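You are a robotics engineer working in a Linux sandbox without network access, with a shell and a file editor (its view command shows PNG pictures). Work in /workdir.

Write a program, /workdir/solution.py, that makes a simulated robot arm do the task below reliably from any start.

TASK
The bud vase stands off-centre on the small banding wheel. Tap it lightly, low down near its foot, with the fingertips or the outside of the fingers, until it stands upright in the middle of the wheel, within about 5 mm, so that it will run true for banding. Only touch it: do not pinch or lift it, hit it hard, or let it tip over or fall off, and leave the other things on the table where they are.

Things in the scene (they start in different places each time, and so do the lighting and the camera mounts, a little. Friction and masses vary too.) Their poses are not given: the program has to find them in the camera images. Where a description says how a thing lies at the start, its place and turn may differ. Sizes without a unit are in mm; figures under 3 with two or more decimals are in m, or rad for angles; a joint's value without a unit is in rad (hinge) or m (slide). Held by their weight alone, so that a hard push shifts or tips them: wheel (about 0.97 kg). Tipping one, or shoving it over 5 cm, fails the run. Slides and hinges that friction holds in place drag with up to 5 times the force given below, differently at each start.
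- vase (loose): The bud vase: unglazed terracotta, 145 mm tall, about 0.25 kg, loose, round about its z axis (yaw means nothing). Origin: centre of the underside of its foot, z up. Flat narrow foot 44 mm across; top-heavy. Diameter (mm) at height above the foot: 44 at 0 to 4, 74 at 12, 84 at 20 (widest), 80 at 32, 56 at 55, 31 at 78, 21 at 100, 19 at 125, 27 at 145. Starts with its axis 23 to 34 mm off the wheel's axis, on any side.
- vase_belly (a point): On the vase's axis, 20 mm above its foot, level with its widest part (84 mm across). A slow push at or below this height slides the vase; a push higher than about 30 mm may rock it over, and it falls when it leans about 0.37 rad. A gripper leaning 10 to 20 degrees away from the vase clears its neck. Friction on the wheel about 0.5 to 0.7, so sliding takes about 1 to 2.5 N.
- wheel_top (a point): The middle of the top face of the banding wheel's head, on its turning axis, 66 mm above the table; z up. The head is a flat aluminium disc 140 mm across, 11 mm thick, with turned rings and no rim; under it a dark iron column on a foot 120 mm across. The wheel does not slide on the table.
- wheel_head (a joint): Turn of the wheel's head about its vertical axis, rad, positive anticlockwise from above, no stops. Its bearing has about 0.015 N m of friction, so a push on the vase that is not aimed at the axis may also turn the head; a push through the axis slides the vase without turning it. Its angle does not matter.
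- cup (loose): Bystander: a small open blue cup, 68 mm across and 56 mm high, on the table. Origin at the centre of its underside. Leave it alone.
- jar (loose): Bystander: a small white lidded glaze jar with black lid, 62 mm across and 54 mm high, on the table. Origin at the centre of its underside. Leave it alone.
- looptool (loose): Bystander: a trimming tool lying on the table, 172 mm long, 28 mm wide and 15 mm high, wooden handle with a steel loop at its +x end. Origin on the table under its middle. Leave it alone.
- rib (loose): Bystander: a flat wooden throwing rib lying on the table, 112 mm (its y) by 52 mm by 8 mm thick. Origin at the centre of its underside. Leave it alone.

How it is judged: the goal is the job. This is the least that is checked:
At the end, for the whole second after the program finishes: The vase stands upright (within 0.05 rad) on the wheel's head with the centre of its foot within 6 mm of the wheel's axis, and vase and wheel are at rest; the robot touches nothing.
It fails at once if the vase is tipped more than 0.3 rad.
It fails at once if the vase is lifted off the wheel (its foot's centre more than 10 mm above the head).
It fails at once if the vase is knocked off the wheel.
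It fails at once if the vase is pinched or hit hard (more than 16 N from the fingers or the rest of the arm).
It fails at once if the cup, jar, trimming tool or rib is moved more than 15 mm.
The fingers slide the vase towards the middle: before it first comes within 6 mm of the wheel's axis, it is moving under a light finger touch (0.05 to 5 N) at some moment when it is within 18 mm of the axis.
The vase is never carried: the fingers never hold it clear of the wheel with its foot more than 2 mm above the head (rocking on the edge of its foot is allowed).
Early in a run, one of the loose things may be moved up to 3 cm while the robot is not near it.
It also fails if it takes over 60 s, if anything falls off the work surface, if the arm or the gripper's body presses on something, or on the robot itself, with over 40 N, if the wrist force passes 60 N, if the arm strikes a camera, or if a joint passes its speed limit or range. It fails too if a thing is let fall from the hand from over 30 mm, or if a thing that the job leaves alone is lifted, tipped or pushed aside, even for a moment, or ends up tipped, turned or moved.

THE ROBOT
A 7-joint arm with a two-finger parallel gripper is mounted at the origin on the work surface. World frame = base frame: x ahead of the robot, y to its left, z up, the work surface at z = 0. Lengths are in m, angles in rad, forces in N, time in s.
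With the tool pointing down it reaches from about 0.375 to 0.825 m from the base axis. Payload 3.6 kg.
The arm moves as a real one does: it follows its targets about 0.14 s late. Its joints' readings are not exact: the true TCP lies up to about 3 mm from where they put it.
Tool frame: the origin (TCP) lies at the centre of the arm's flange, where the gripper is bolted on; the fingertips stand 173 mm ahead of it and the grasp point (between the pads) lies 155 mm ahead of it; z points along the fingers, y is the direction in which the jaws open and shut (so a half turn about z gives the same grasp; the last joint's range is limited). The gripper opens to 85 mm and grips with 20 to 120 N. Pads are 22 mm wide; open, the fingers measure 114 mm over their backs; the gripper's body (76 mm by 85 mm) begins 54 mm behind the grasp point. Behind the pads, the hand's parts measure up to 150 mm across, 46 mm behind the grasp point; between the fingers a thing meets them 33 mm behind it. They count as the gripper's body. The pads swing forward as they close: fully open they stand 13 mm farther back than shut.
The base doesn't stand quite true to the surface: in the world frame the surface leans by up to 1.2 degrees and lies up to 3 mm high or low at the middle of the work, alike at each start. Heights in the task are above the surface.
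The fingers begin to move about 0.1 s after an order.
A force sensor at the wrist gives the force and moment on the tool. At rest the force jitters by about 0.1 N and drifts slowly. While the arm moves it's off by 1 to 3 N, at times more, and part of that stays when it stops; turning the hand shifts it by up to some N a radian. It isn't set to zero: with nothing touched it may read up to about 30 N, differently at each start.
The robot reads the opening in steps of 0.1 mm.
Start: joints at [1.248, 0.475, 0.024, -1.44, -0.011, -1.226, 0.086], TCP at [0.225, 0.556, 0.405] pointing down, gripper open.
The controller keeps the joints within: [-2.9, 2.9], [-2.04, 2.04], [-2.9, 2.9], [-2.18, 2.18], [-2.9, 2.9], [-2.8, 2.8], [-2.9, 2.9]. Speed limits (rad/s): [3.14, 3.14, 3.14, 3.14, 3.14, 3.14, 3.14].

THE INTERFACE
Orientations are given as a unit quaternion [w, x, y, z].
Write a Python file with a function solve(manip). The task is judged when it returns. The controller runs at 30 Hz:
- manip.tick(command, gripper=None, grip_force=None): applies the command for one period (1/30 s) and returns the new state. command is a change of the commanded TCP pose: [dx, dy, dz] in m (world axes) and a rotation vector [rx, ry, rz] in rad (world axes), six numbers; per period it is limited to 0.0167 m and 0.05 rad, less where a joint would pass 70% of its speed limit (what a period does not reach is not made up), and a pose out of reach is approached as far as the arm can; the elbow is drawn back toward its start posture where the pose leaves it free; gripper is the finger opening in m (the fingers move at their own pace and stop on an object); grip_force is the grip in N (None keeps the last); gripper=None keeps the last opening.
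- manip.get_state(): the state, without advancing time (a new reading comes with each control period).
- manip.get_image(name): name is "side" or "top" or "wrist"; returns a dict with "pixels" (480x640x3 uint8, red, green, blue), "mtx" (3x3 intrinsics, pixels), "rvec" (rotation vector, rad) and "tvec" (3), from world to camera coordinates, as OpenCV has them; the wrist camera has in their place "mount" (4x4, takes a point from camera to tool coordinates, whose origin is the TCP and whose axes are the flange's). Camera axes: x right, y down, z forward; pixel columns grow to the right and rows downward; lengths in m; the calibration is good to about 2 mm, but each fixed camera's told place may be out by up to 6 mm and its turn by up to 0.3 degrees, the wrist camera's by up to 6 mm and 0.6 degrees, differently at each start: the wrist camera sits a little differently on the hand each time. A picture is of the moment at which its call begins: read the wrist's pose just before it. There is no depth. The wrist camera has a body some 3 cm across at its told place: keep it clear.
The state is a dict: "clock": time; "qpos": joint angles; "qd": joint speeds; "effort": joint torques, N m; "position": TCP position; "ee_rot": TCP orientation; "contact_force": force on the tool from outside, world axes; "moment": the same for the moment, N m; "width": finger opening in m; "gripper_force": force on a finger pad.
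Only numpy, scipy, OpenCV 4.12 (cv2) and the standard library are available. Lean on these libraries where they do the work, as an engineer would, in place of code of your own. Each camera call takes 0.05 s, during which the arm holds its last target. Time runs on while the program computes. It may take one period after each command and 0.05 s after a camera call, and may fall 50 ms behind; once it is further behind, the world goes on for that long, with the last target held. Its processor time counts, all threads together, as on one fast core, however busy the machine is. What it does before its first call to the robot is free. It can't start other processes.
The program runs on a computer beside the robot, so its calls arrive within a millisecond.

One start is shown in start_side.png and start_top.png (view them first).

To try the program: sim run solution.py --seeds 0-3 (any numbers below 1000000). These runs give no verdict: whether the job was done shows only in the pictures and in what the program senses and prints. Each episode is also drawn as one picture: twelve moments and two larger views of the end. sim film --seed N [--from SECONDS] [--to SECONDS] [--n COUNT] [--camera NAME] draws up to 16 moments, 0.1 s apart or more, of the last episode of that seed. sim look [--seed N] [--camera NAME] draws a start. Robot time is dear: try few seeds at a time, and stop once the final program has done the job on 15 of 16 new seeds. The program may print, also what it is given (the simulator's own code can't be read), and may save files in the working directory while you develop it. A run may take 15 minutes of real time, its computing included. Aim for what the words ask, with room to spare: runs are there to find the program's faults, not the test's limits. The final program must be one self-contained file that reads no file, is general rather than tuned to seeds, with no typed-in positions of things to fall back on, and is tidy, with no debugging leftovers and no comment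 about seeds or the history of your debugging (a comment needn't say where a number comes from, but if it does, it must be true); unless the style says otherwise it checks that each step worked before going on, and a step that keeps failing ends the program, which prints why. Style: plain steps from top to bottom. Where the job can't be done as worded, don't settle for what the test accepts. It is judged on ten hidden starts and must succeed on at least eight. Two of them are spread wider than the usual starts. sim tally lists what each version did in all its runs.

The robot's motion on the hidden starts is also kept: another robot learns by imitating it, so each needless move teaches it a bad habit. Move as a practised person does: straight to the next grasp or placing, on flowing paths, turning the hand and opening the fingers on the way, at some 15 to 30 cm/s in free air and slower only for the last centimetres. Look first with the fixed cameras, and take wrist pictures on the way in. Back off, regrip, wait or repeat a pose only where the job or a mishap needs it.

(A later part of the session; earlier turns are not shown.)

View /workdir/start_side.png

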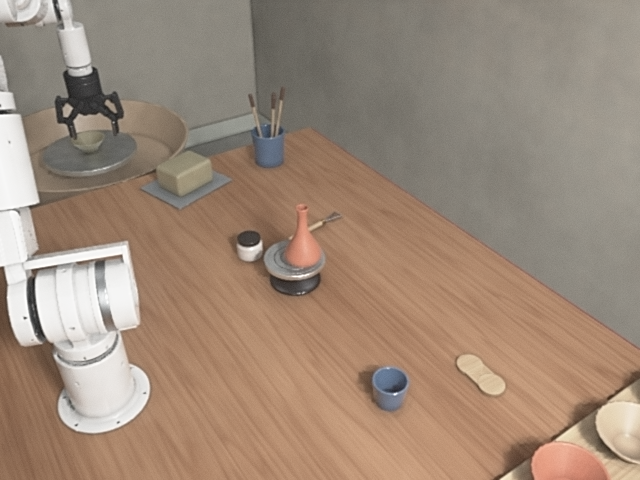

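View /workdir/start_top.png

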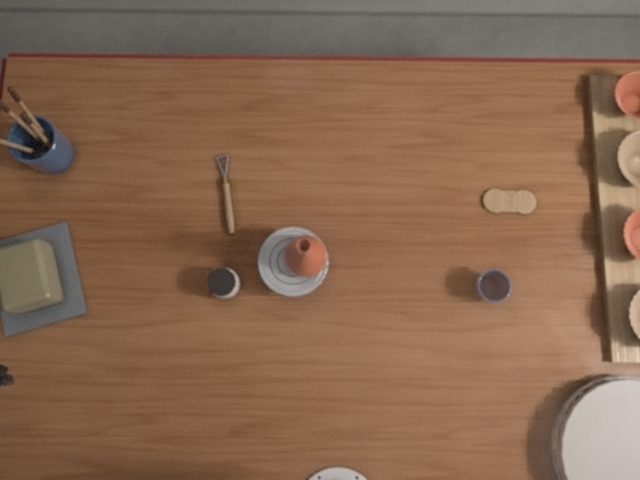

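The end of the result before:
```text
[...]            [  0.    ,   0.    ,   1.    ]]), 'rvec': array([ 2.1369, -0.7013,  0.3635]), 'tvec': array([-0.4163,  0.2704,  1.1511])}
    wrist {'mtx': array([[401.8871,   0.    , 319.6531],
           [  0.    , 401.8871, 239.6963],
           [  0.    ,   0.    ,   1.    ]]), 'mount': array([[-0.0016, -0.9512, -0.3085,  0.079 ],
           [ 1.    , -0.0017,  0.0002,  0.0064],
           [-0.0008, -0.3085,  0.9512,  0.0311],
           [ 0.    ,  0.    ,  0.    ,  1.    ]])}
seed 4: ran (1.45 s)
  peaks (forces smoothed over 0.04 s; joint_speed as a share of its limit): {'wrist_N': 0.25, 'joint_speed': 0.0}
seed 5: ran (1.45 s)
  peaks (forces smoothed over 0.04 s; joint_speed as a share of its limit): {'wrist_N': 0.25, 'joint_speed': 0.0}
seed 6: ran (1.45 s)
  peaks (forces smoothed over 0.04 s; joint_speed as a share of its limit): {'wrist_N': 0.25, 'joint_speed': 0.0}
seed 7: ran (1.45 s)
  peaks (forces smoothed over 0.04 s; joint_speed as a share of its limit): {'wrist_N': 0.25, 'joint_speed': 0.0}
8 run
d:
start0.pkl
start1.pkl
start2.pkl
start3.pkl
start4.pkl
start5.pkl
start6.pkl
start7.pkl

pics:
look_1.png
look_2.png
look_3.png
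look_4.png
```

```bash
cd /workdir; cat > m.py <<'E'
import pickle,cv2,numpy as np
np.set_printoptions(precision=4,suppress=True)
D=[pickle.load(open(f'd/start{k}.pkl','rb')) for k in range(8)]
for n in ('top','side'):
    t=[d[1][n]['pixels'][...,::-1] for d in D]
    cv2.imwrite(f'pics/all_{n}.png',np.vstack([np.hstack(t[i:i+3]) for i in (0,3)]))
    for d in D:
        i=d[1][n];R=cv2.Rodrigues(np.array(i['rvec']))[0];print(n,-R.T@np.ravel(i['tvec']))
cv2.imwrite('pics/w.png',np.hstack([D[k][1]['wrist']['pixels'][...,::-1] for k in (0,1)]))
E
python3 m.py
```

View /workdir/pics/all_top.png

View /workdir/pics/all_side.png

View /workdir/pics/w.png

```text
top [0.3089 0.0758 1.2216]
top [0.3219 0.0591 1.2227]
top [0.2974 0.0588 1.2167]
top [0.3147 0.0479 1.1956]
top [0.3345 0.0446 1.21  ]
top [0.2985 0.0458 1.2203]
top [0.3073 0.0705 1.2075]
top [0.2941 0.0491 1.2009]
side [-0.1072 -0.8477  0.9552]
side [-0.1238 -0.8427  0.9198]
side [-0.1036 -0.852   0.9335]
side [-0.1033 -0.8665  0.9193]
side [-0.1031 -0.8658  0.9325]
side [-0.0879 -0.8789  0.9483]
side [-0.1206 -0.8552  0.9391]
side [-0.1216 -0.8705  0.9399]
```

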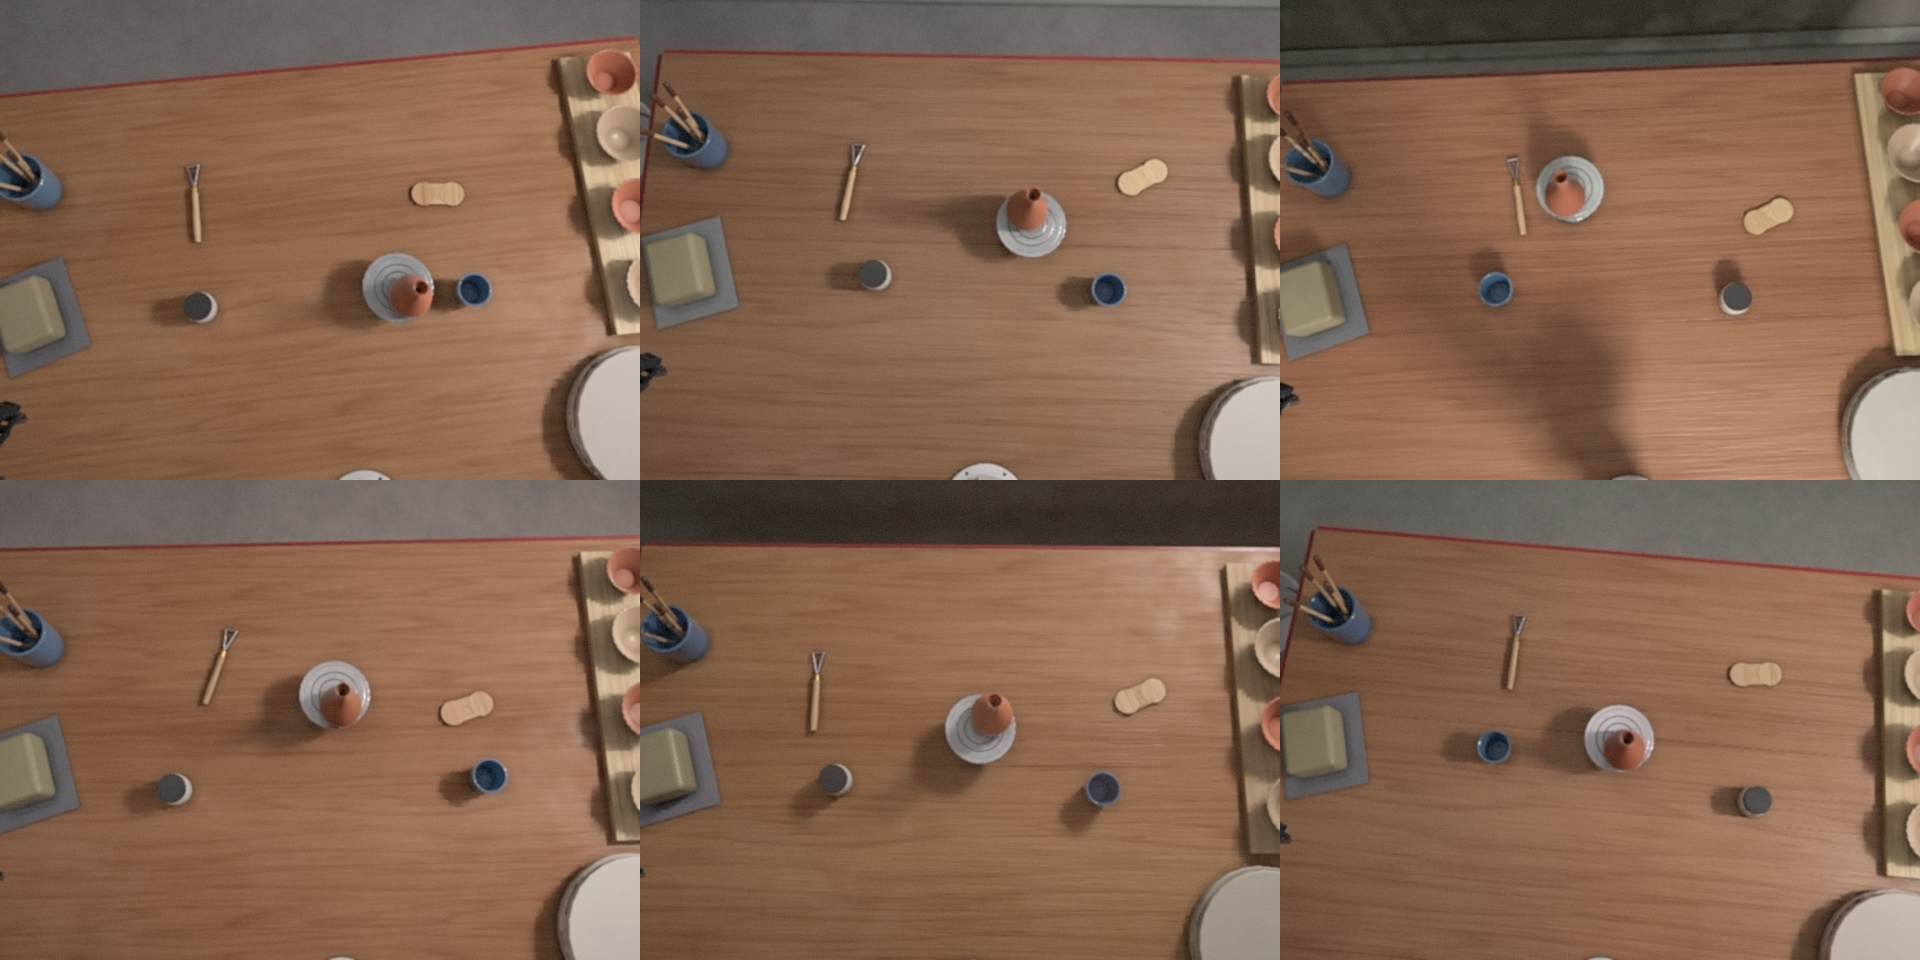

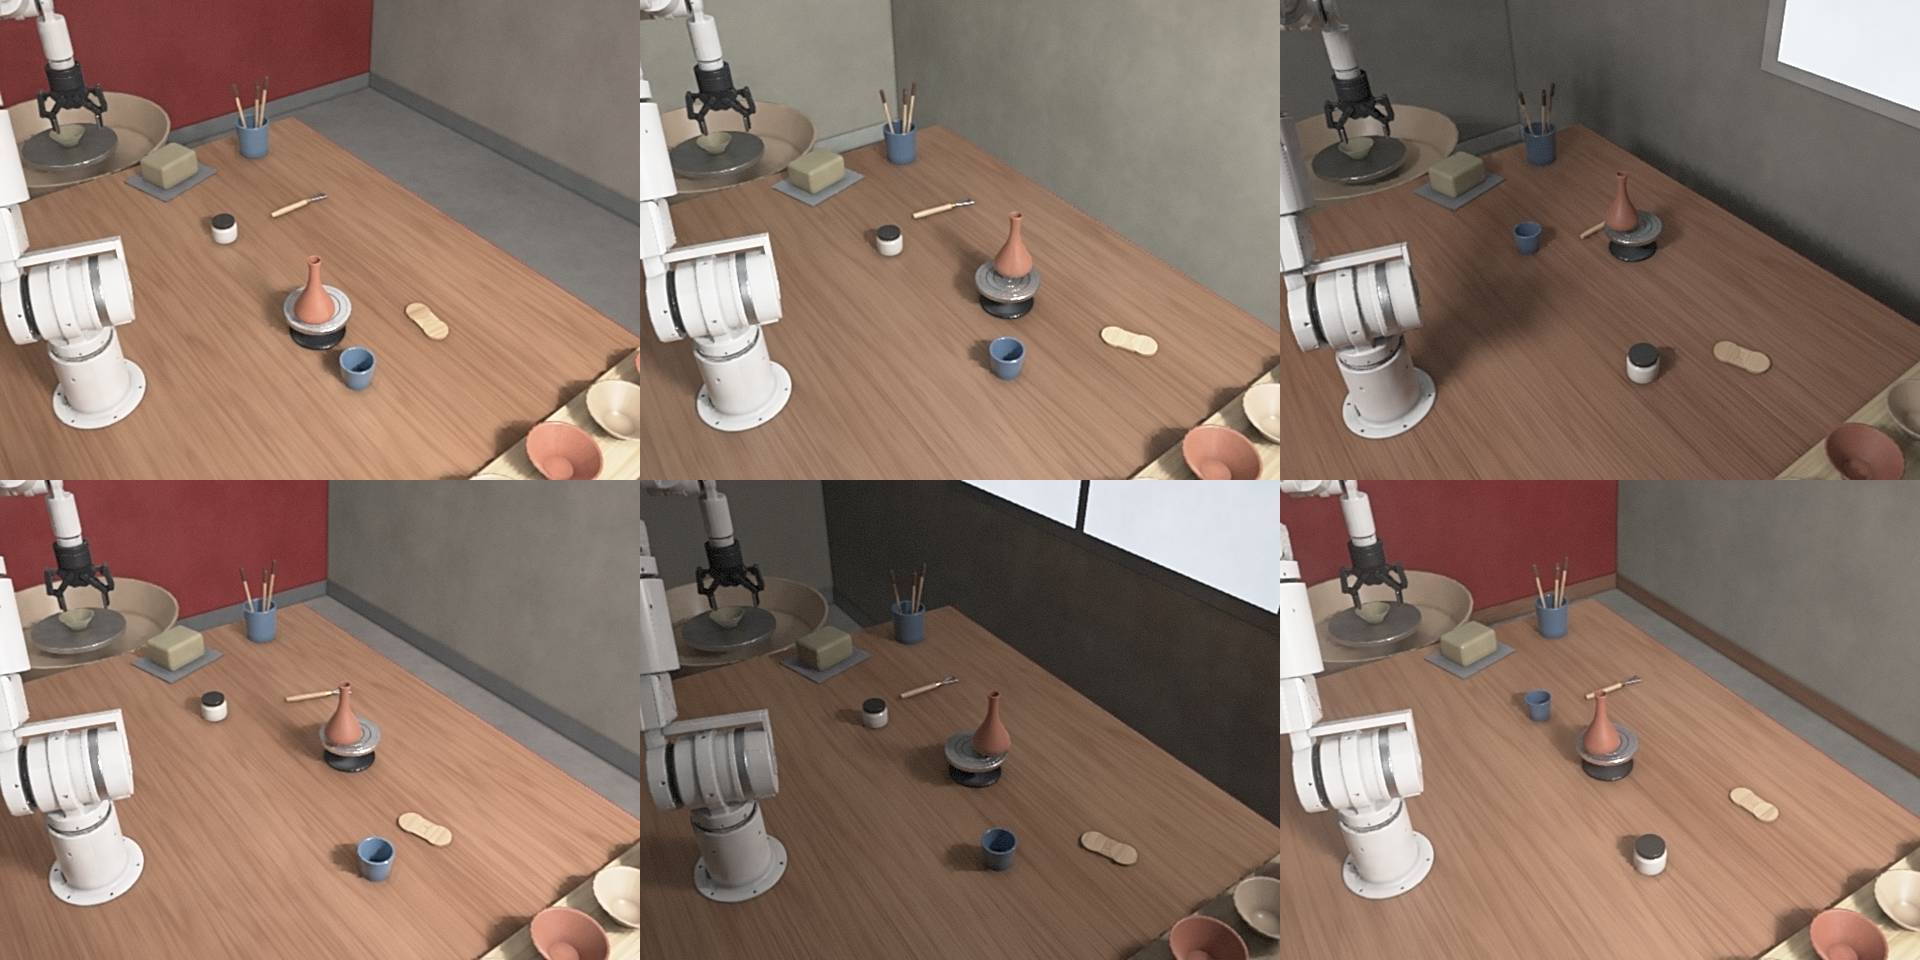

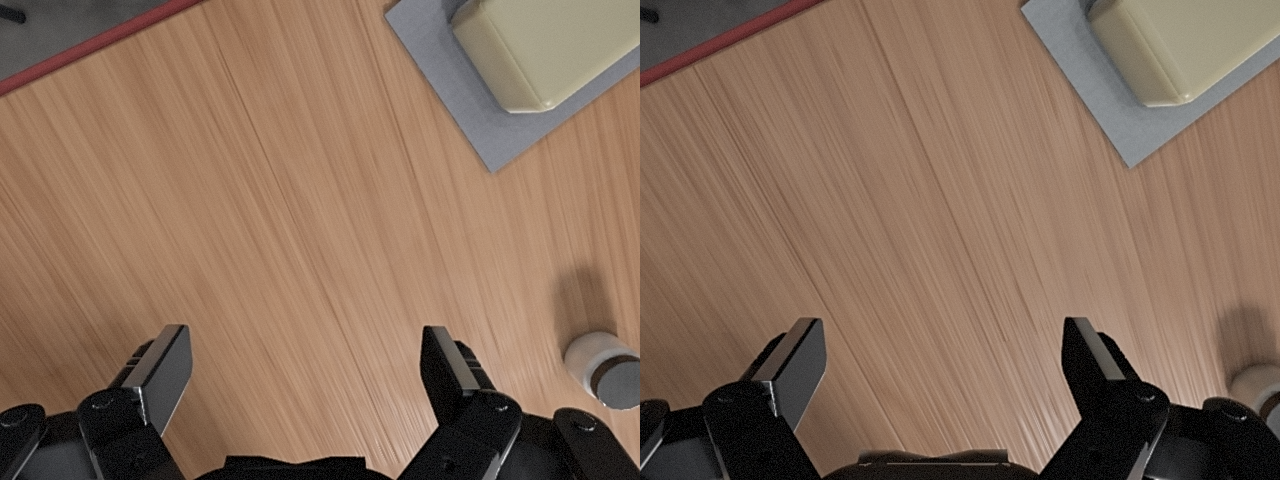

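```bash
cd /workdir; cat > m.py <<'E'
import pickle,cv2,numpy as np
np.set_printoptions(precision=4,suppress=True)
D=[pickle.load(open(f'd/start{k}.pkl','rb')) for k in range(8)]
def cam(i):
    return np.array(i['mtx']),cv2.Rodrigues(np.array(i['rvec']))[0],np.ravel(i['tvec'])
rows=[[],[],[],[]]
for d in D:
    K,R,t=cam(d[1]['top'])
    A=np.array([[.002,0,.25],[0,.002,-.45],[0,0,1]])
    H=K@np.c_[R[:,0],R[:,1],R[:,2]*.066+t]@A
    im=cv2.warpPerspective(d[1]['top']['pixels'],H,(330,450),flags=cv2.INTER_LINEAR|cv2.WARP_INVERSE_MAP).astype(np.float32)
    g=((im[...,0]-im[...,2])/(im.sum(2)+1)<.06).astype(np.float32)
    yy,xx=np.mgrid[-45:46,-45:46];r=np.hypot(xx,yy)*.002
    k=((r>.05)&(r<.068))*1.;k/=k.sum();o=((r>.074)&(r<.088))*1.;k-=o/o.sum()
    s=cv2.filter2D(g,-1,k);_,mx,_,l=cv2.minMaxLoc(s);p=A@[*l,1];p[2]=.066;print(p,np.hypot(*p[:2]),mx)
    for j,n in enumerate(('top','side')):
        K,R,t=cam(d[1][n]);u=K@(R@(p+[0,0,.03])+t);u=u[:2]/u[2]
        c=cv2.getRectSubPix(d[1][n]['pixels'],(120,120),tuple(np.round(u)+.5));c=cv2.resize(c,None,fx=2,fy=2,interpolation=cv2.INTER_CUBIC)
        rows[2*j].append(c[...,::-1]);f=c.astype(float);f=(f[...,0]-f[...,1])/(f[...,0]+f[...,1]+1)
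        rows[2*j+1].append(cv2.cvtColor(np.clip(f*600+30,0,255).astype(np.uint8),cv2.COLOR_GRAY2BGR))
cv2.imwrite('pics/z.png',np.vstack([np.hstack(r) for r in rows]))
cv2.imwrite('pics/w.png',np.vstack([np.hstack([cv2.resize(D[k][1]['wrist']['pixels'][280:440,90:530,::-1],None,fx=2,fy=2) for k in (j,j+1)]) for j in (0,2,4,6)]))
E
python3 m.py
```

View /workdir/pics/z.png

View /workdir/pics/w.png

```text
[ 0.434 -0.11   0.066] 0.4477231287302455 0.729418933391571
[ 0.558 -0.086  0.066] 0.5645883456112073 0.7324455380439758
[0.646 0.104 0.066] 0.6543179655182945 0.8014528155326843
[0.592 0.    0.066] 0.5920000000000001 0.7318402528762817
[ 0.526 -0.01   0.066] 0.5260950484465712 0.7282082438468933
[0.504 0.008 0.066] 0.5040634880647477 0.7397094964981079
[0.448 0.11  0.066] 0.46130683931630584 0.7766343951225281
[0.552 0.078 0.066] 0.5574836320467176 0.7239709496498108
```

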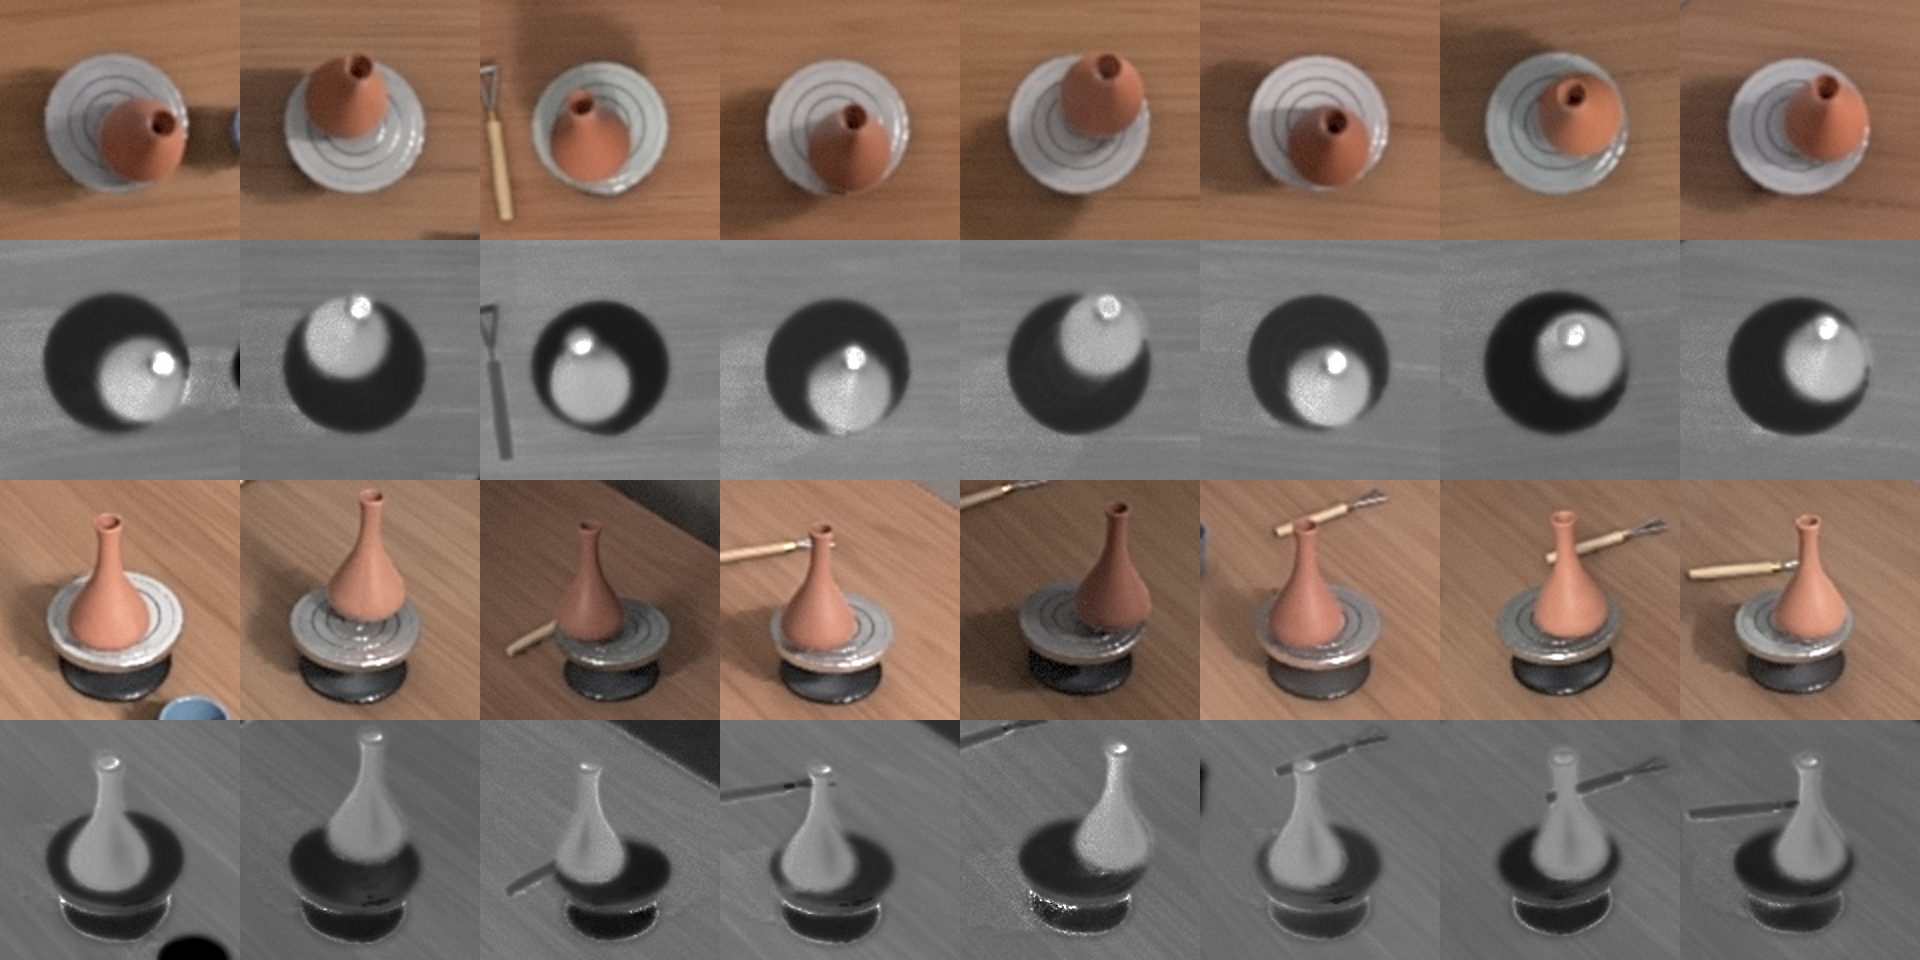

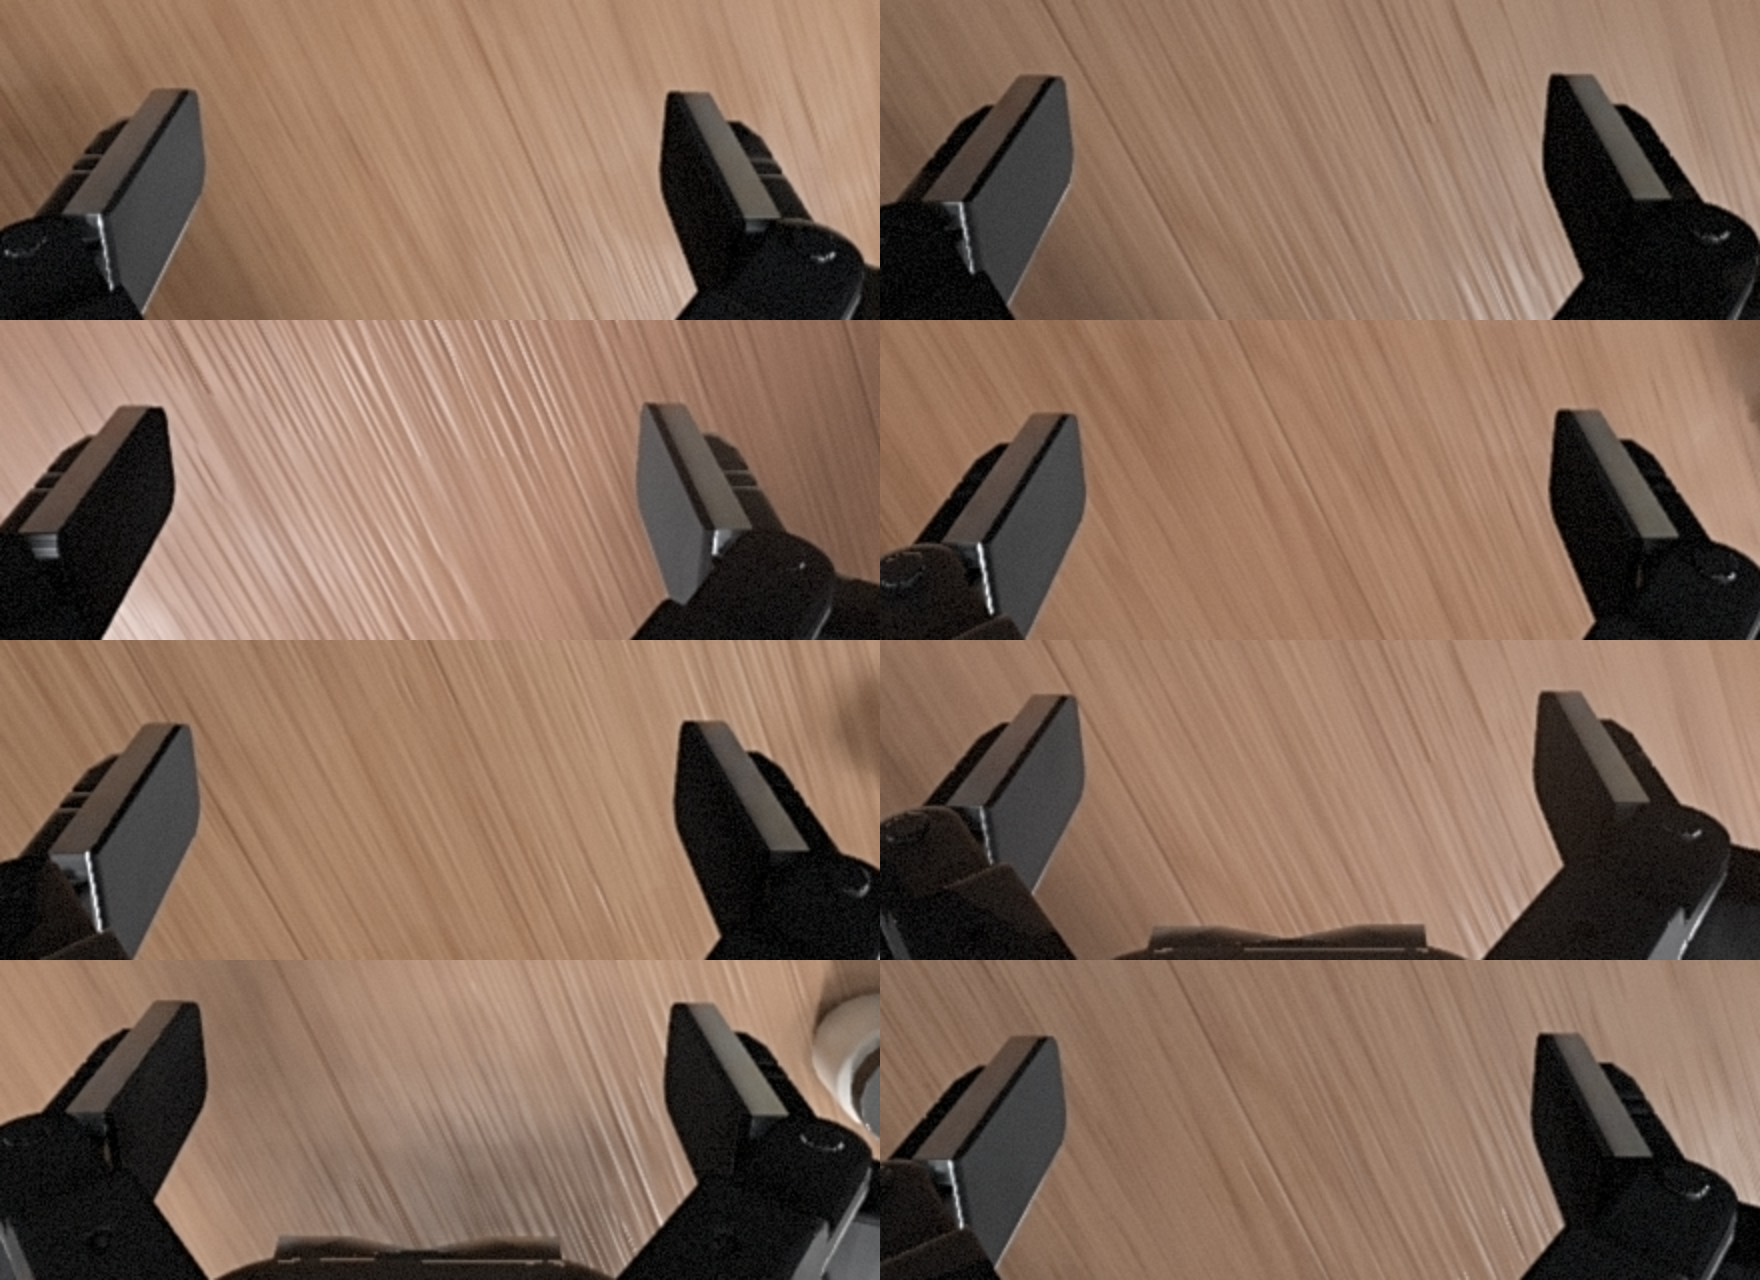

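```bash
cd /workdir; cat > explore.py <<'E'
import numpy as np, pickle, cv2
from scipy.spatial.transform import Rotation as Rot
from scipy.interpolate import CubicHermiteSpline
def cam(i):
    return np.array(i['mtx']),cv2.Rodrigues(np.array(i['rvec']))[0],np.ravel(i['tvec'])
def plan(i,z):
    K,R,t=cam(i);A=np.array([[.002,0,.25],[0,.002,-.45],[0,0,1]])
    im=cv2.warpPerspective(i['pixels'],K@np.c_[R[:,0],R[:,1],R[:,2]*z+t]@A,(330,450),flags=cv2.INTER_LINEAR|cv2.WARP_INVERSE_MAP).astype(np.float32)
    return (im[...,0]-im[...,1])/(im[...,0]+im[...,1]+1),A
def pose(x):
    R=Rot.from_euler('ZY',[x[3],-x[4]])*Rot.from_euler('x',np.pi)
    return x[:3]-R.apply([0,0,.173]),R
def solve(m):
    s=m.get_state();top=m.get_image('top')
    log=[];ims=[(s,'top',top),(s,'side',m.get_image('side')),(s,'wrist',m.get_image('wrist'))]
    yy,xx=np.mgrid[-45:46,-45:46];r=np.hypot(xx,yy)*.002
    f,A=plan(top,.066);k=((r>.05)&(r<.068))*1.;k/=k.sum();o=((r>.074)&(r<.088))*1.;k-=o/o.sum()
    w=(A@[*cv2.minMaxLoc(cv2.filter2D((f<.06)*1.,-1,k))[3],1])[:2]
    f,A=plan(top,.086);sc=cv2.filter2D(np.minimum(f,.25),-1,(r<.042)*1.)
    Y,X=np.mgrid[:450,:330];sc[np.hypot(X*.002+.25-w[0],Y*.002-.45-w[1])>.045]=0
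    v=(A@[*cv2.minMaxLoc(sc)[3],1])[:2];print(w,v,v-w)
    d=(w-v)/np.linalg.norm(w-v);h=np.arctan2(d[1],d[0]);print(h)
    R=Rot.from_quat(np.roll(s['ee_rot'],-1));p=np.array(s['position']);ex=R.apply([1,0,0])
    x0=np.r_[p+R.apply([0,0,.173]),np.arctan2(ex[1],ex[0]),0]
    L=np.radians(22)
    x1=np.r_[v-d*.12,.25,h,L];x2=np.r_[v-d*.075,.095,h,L]
    sp=CubicHermiteSpline([0,3.5,5.5],[x0,x1,x2],[np.zeros(5),np.r_[d*.03,-.1,0,0],np.zeros(5)])
    for i in range(190):
        p2,R2=pose(sp(min(i/30,5.5)))
        s=m.tick(np.r_[p2-p,(R2*R.inv()).as_rotvec()],gripper=.03);p,R=p2,R2
        log.append((s,p,R.as_quat()))
        if i in (60,75,90,105,120,135,150,165,189): ims.append((s,'wrist',m.get_image('wrist')))
    ims.append((s,'side',m.get_image('side')));ims.append((s,'top',m.get_image('top')))
    pickle.dump((log,ims),open('d/ex.pkl','wb'))
E
sim run explore.py --seeds 2; cat > m.py <<'E'
import pickle,cv2,numpy as np
np.set_printoptions(precision=4,suppress=True,linewidth=200)
log,ims=pickle.load(open('d/ex.pkl','rb'))
for s,p,q in log[::6]: print(round(s['clock'],3),s['qpos'],(s['position']-p)*1e3,s['contact_force'],s['width'])
t=[i['pixels'][...,::-1] for _,_,i in ims[5:]]
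cv2.imwrite('pics/w.png',np.vstack([np.hstack(t[i:i+3]) for i in (0,3,6)]))
E
python3 m.py
```

View /workdir/pics/w.png

```text
seed 2: ran (8.33 s)
  peaks (forces smoothed over 0.04 s; joint_speed as a share of its limit): {'wrist_N': 2.77, 'joint_speed': 0.47}
  printed:
    [ 0.434 -0.11 ] [ 0.408 -0.132] [-0.026 -0.022]
    0.7022569315090081
seed 2 drawn, picture: /workdir/pics/film_9_2.png
1 run
0.183 [ 1.2515  0.4755  0.0265 -1.4438 -0.0082 -1.2285  0.086 ] [0.8797 0.8405 0.017 ] [ -0.9054  -4.3925 -16.8422] 0.085455
0.383 [ 1.2523  0.469   0.0222 -1.451  -0.0117 -1.217   0.0876] [1.7963 6.652  0.3718] [ -0.7354  -4.2595 -17.2704] 0.06858
0.583 [ 1.2518  0.4436  0.0108 -1.4862 -0.0112 -1.1994  0.0847] [ 1.8425 15.7658 -0.7407] [ -0.1101  -3.7196 -16.8218] 0.038745
0.783 [ 1.2475  0.3937 -0.0092 -1.5526 -0.0034 -1.1704  0.0762] [ 1.9616 23.844  -1.5919] [ -0.9165  -4.5851 -16.5528] 0.02997
0.983 [ 1.2415  0.3232 -0.0374 -1.6417  0.0047 -1.1343  0.0628] [ 1.8126 30.8664 -2.1296] [ -1.189   -3.8594 -15.7568] 0.02997
1.183 [ 1.2322  0.2358 -0.0732 -1.7436  0.0101 -1.0973  0.044 ] [ 1.8003 36.5639 -2.3308] [ -1.59    -5.1014 -17.666 ] 0.02997
1.383 [ 1.2178  0.1351 -0.1159 -1.8487  0.0108 -1.0665  0.0191] [ 1.773  40.9055 -2.2996] [ -0.5466  -4.9332 -18.3797] 0.02997
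1.583 [ 1.1955  0.0242 -0.1655 -1.948   0.0038 -1.0477 -0.0136] [ 1.7368 43.917  -2.0678] [ -0.8847  -3.1515 -17.0524] 0.02997
1.783 [ 1.1646 -0.0922 -0.2292 -2.0327 -0.0146 -1.044  -0.057 ] [ 2.8656 44.5094 -1.6007] [ -0.8338  -3.7682 -17.7545] 0.02997
1.983 [ 1.1226 -0.2074 -0.3046 -2.0951 -0.0435 -1.0569 -0.1152] [ 3.867  43.6463 -0.9937] [ -1.8546  -3.9365 -17.4665] 0.02997
2.183 [ 1.0862 -0.3169 -0.3978 -2.1295 -0.0809 -1.0843 -0.1896] [ 2.6791 42.7203  0.5782] [ -0.6897  -3.4481 -16.0939] 0.02997
2.433 [ 1.0335 -0.4002 -0.5041 -2.1372 -0.1156 -1.1152 -0.2951] [ 1.758  39.3897  0.0282] [ -1.1064  -4.8911 -16.574 ] 0.02997
2.633 [ 0.9526 -0.4322 -0.612  -2.1168 -0.1206 -1.1325 -0.4438] [ 0.8858 38.2692 -0.6051] [ -1.067   -5.5657 -16.7466] 0.02997
2.883 [ 0.8909 -0.4281 -0.7692 -2.0658 -0.1058 -1.1365 -0.6238] [-0.9612 25.2411  0.8136] [ -2.1823  -3.6559 -17.3331] 0.02997
3.083 [ 0.905  -0.4037 -0.9241 -2.0167 -0.0849 -1.1302 -0.7489] [-2.2533 25.4071  2.3066] [ -0.5946  -4.3695 -17.0605] 0.02997
3.283 [ 0.9783 -0.3936 -1.0969 -1.9705 -0.0783 -1.1175 -0.8285] [-3.4638 18.7633  3.8932] [ -0.8461  -5.4455 -17.7199] 0.02997
3.533 [ 1.0706 -0.4105 -1.2327 -1.9423 -0.1016 -1.1008 -0.8511] [-3.4792 10.8343  5.7114] [  0.074   -4.6014 -16.6735] 0.02997
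3.733 [ 1.1378 -0.4393 -1.3122 -1.9371 -0.1345 -1.0762 -0.8444] [-3.8213  2.5001  8.601 ] [ -1.4852  -5.6035 -17.0546] 0.02997
3.983 [ 1.2023 -0.4574 -1.3647 -1.9554 -0.1679 -1.0293 -0.8203] [-0.3279 -4.2065 11.768 ] [ -0.4295  -4.3499 -16.7024] 0.02997
4.183 [ 1.2521 -0.4646 -1.3982 -1.9895 -0.192  -0.9796 -0.794 ] [ 0.383  -3.6216 15.0187] [ -2.3075  -4.5495 -16.5257] 0.02997
4.383 [ 1.3097 -0.4748 -1.4404 -2.0282 -0.2205 -0.9215 -0.7624] [ 0.8481 -3.0688 15.496 ] [ -1.5701  -4.9205 -17.0341] 0.02997
4.633 [ 1.3711 -0.4861 -1.489  -2.0667 -0.2528 -0.8601 -0.7272] [ 1.0619 -2.9631 14.7654] [ -1.5561  -5.3021 -16.1342] 0.02997
4.833 [ 1.4311 -0.4973 -1.5379 -2.101  -0.2854 -0.8031 -0.6916] [ 1.0162 -2.9632 14.5937] [ -0.4381  -4.4017 -16.8567] 0.02997
5.083 [ 1.5013 -0.5088 -1.5957 -2.1362 -0.3226 -0.7404 -0.6523] [ 2.2281 -1.7066 11.4859] [ -0.6421  -4.7723 -17.4787] 0.02997
5.283 [ 1.5548 -0.513  -1.6473 -2.1604 -0.3448 -0.6913 -0.6283] [ 1.5977 -2.4752 11.7752] [ -1.1095  -4.9141 -16.7939] 0.02997
5.483 [ 1.6608 -0.48   -1.7707 -2.1787 -0.2833 -0.619  -0.6809] [ 1.8182 -2.3809  7.2292] [ -1.344   -4.3477 -17.2421] 0.02997
5.733 [ 1.897  -0.3795 -2.0398 -2.1829 -0.0512 -0.5406 -0.8799] [ 5.0141 -0.7198  6.1524] [ -0.8601  -5.286  -16.8716] 0.02997
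5.933 [ 1.9739 -0.3693 -2.1214 -2.183  -0.0002 -0.5205 -0.9236] [ 7.7882 -2.2752  5.9205] [ -1.3056  -5.1602 -17.3125] 0.02997
6.183 [ 1.9996 -0.3634 -2.1566 -2.1836  0.0219 -0.5122 -0.9405] [ 7.4127 -4.9463  4.9852] [ -1.1073  -4.4404 -17.0506] 0.02997
6.383 [ 1.9982 -0.3617 -2.1594 -2.1836  0.0243 -0.5118 -0.9418] [ 6.5775 -6.1375  5.2884] [ -1.0877  -5.0943 -17.2225] 0.02997
6.583 [ 2.001  -0.3613 -2.1594 -2.1836  0.0246 -0.5118 -0.9418] [ 7.2086 -5.2388  5.4034] [ -0.9015  -5.1359 -17.3358] 0.02997
6.783 [ 2.0024 -0.3613 -2.1594 -2.1836  0.0246 -0.5118 -0.9418] [ 7.5366 -4.7894  5.4241] [ -1.0326  -5.1919 -17.245 ] 0.02997
```

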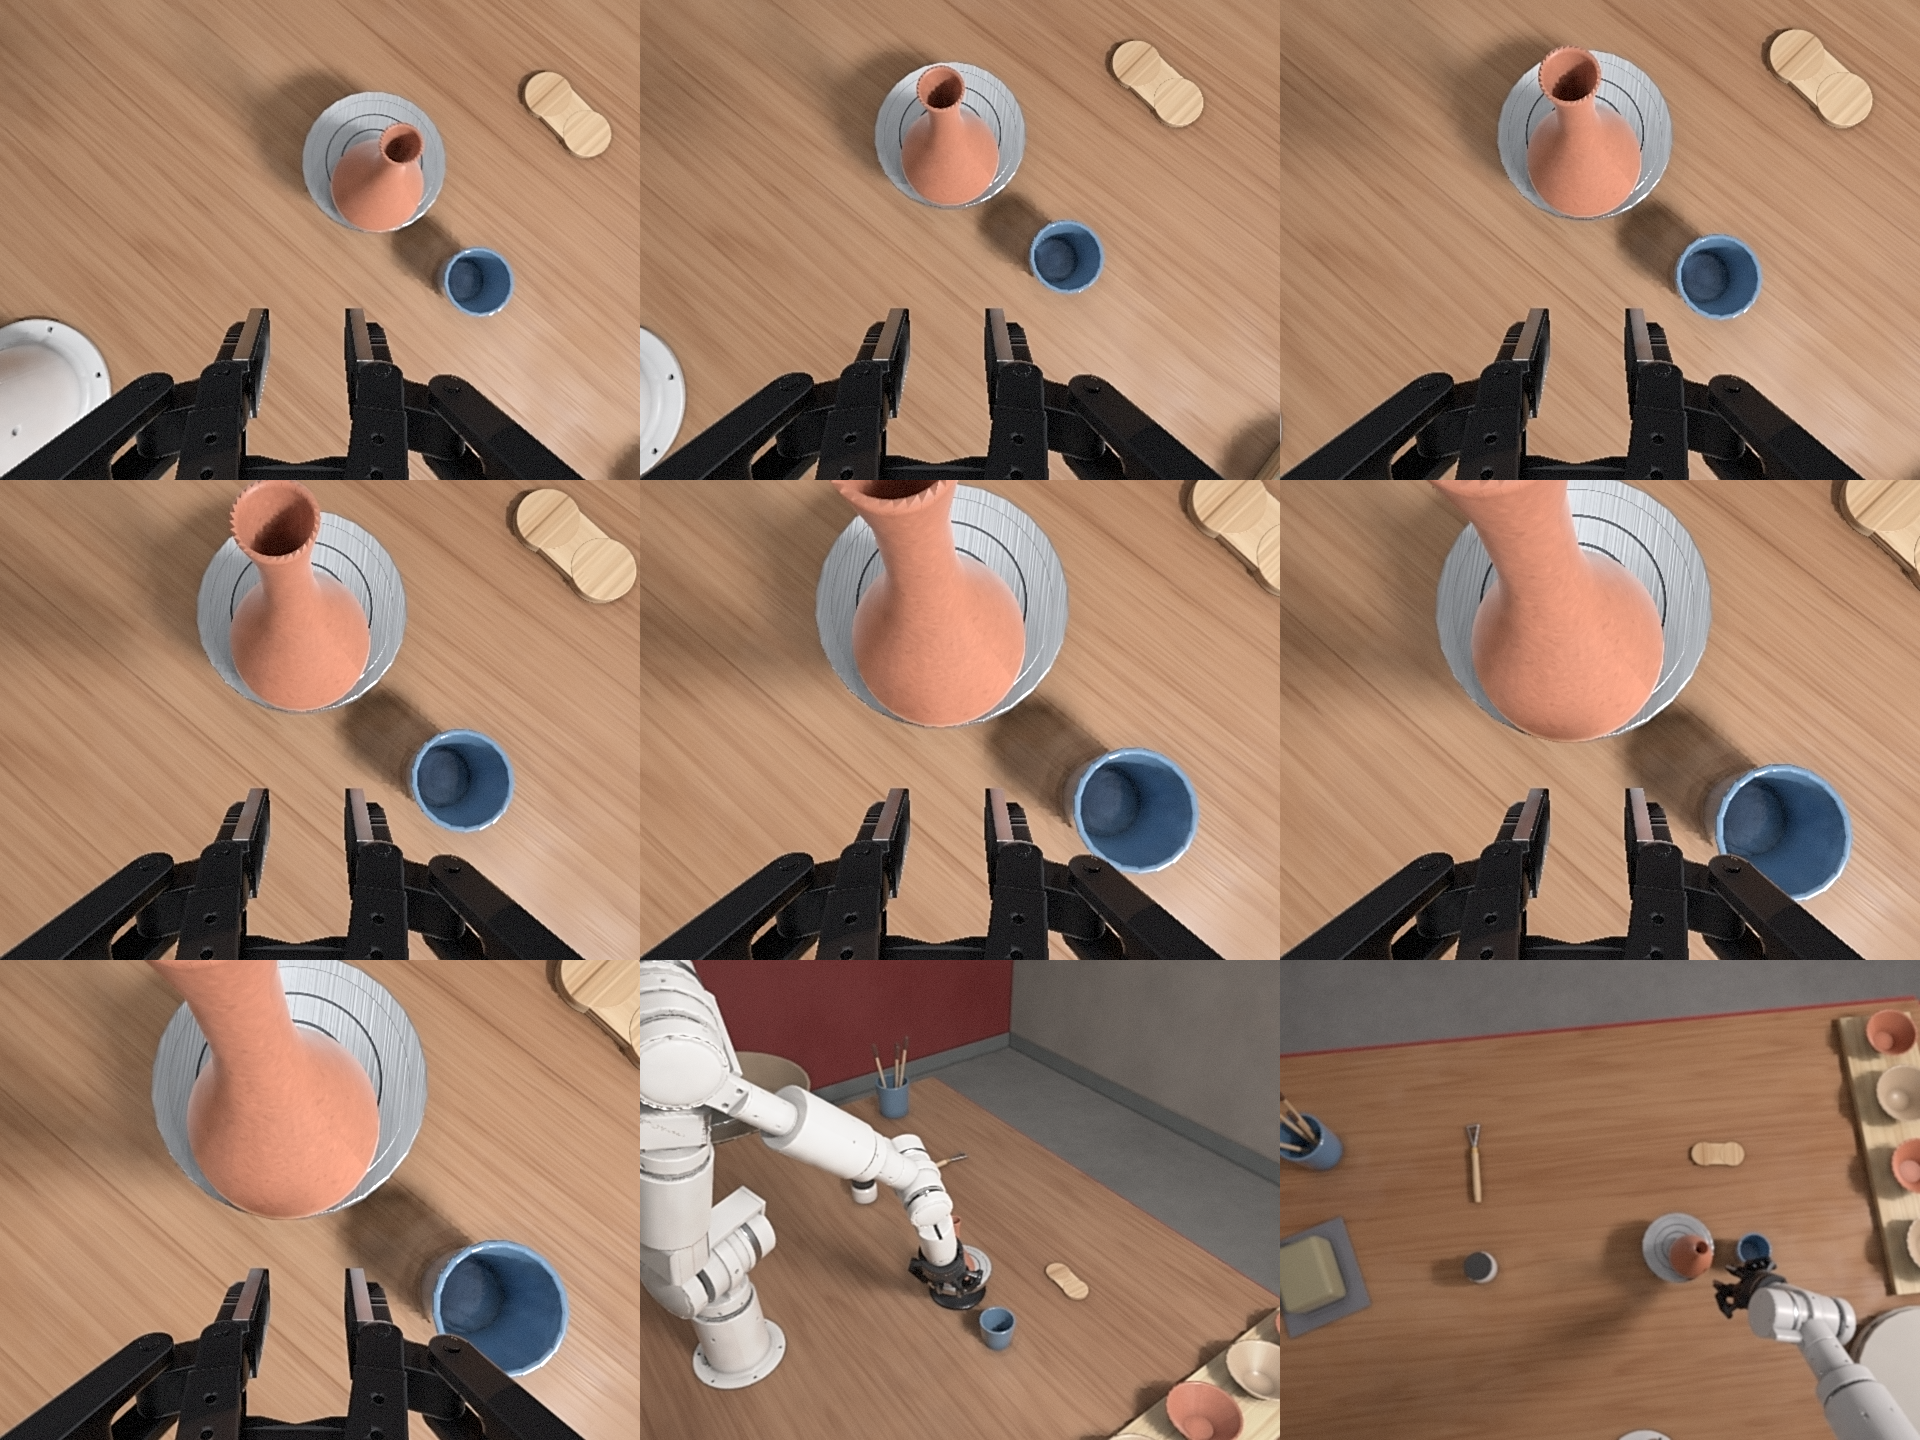

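```bash
cd /workdir; cat > kin.py <<'E'
import pickle,numpy as np
from scipy.spatial.transform import Rotation as Rot
from scipy.optimize import least_squares
import itertools
np.set_printoptions(precision=4,suppress=True,linewidth=200)
log,ims=pickle.load(open('d/ex.pkl','rb'))
S=[l[0] for l in log[::3]]+[pickle.load(open(f'd/start{k}.pkl','rb'))[0] for k in range(8)]
Q=np.array([s['qpos'] for s in S]);P=np.array([s['position'] for s in S]);RR=Rot.from_quat([np.roll(s['ee_rot'],-1) for s in S])
ax=np.array([[0,0,1],[0,1,0]]*3+[[0,0,1]],float)
def frames(sg):
    R=Rot.identity(len(Q));out=[R]
    for j in range(7):
        R=R*Rot.from_rotvec(np.outer(Q[:,j]*sg[j],ax[j]));out.append(R)
    return out
best=[]
for sg in itertools.product((1,-1),repeat=7):
    E=frames(sg)[-1].inv()*RR;mm=E.mean();best.append(((E*mm.inv()).magnitude().max(),sg,mm.as_rotvec()))
best.sort(key=lambda b:b[0])
for b in best[:4]:
    print(b)
    F=frames(b[1])
    cols=[(0,2),(1,0),(1,1),(2,2),(3,0),(3,1),(4,2),(5,0),(5,1),(6,2),(6,0)]
    A=np.stack([F[f].as_matrix()[:,:,c].ravel() for f,c in cols],1)
    x=np.linalg.lstsq(A,P.ravel(),rcond=None)[0];print(x,abs(A@x-P.ravel()).max())
E
python3 kin.py
```

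View /workdir/pics/film_9_2.png

```text
(np.float64(7.552923903156027e-16), (1, 1, 1, -1, 1, -1, 1), array([ 0.    , -0.    ,  3.1412]))
[ 0.2478 -0.      0.0709  0.4887 -0.     -0.0607  0.396   0.     -0.0558  0.1431  0.    ] 9.992007221626409e-16
(np.float64(0.5055147016465183), (1, -1, 1, 1, 1, 1, 1), array([-0.7659,  0.0054,  3.0464]))
[ 0.9936  0.0216 -0.0547 -0.4519 -0.3152  0.1238  0.0214  0.1801 -0.1223  0.1881 -0.744 ] 0.037933813261736976
(np.float64(0.5378844427893881), (1, 1, 1, -1, -1, -1, 1), array([ 0.1129, -0.1487,  3.0387]))
[ 0.1543  0.0066  0.0548  0.464  -0.003  -0.146   0.378  -0.0222  0.0448  0.0556 -0.0159] 0.0069984361978878695
(np.float64(0.6843357233593633), (-1, -1, -1, 1, -1, 1, -1), array([-0.3902, -0.0001,  1.3179]))
[-1.5228 -0.0339  0.074   0.2677 -0.0722  0.1577  0.3486 -0.0291  0.1256 -1.8648 -0.0651] 0.03963352242125173
```

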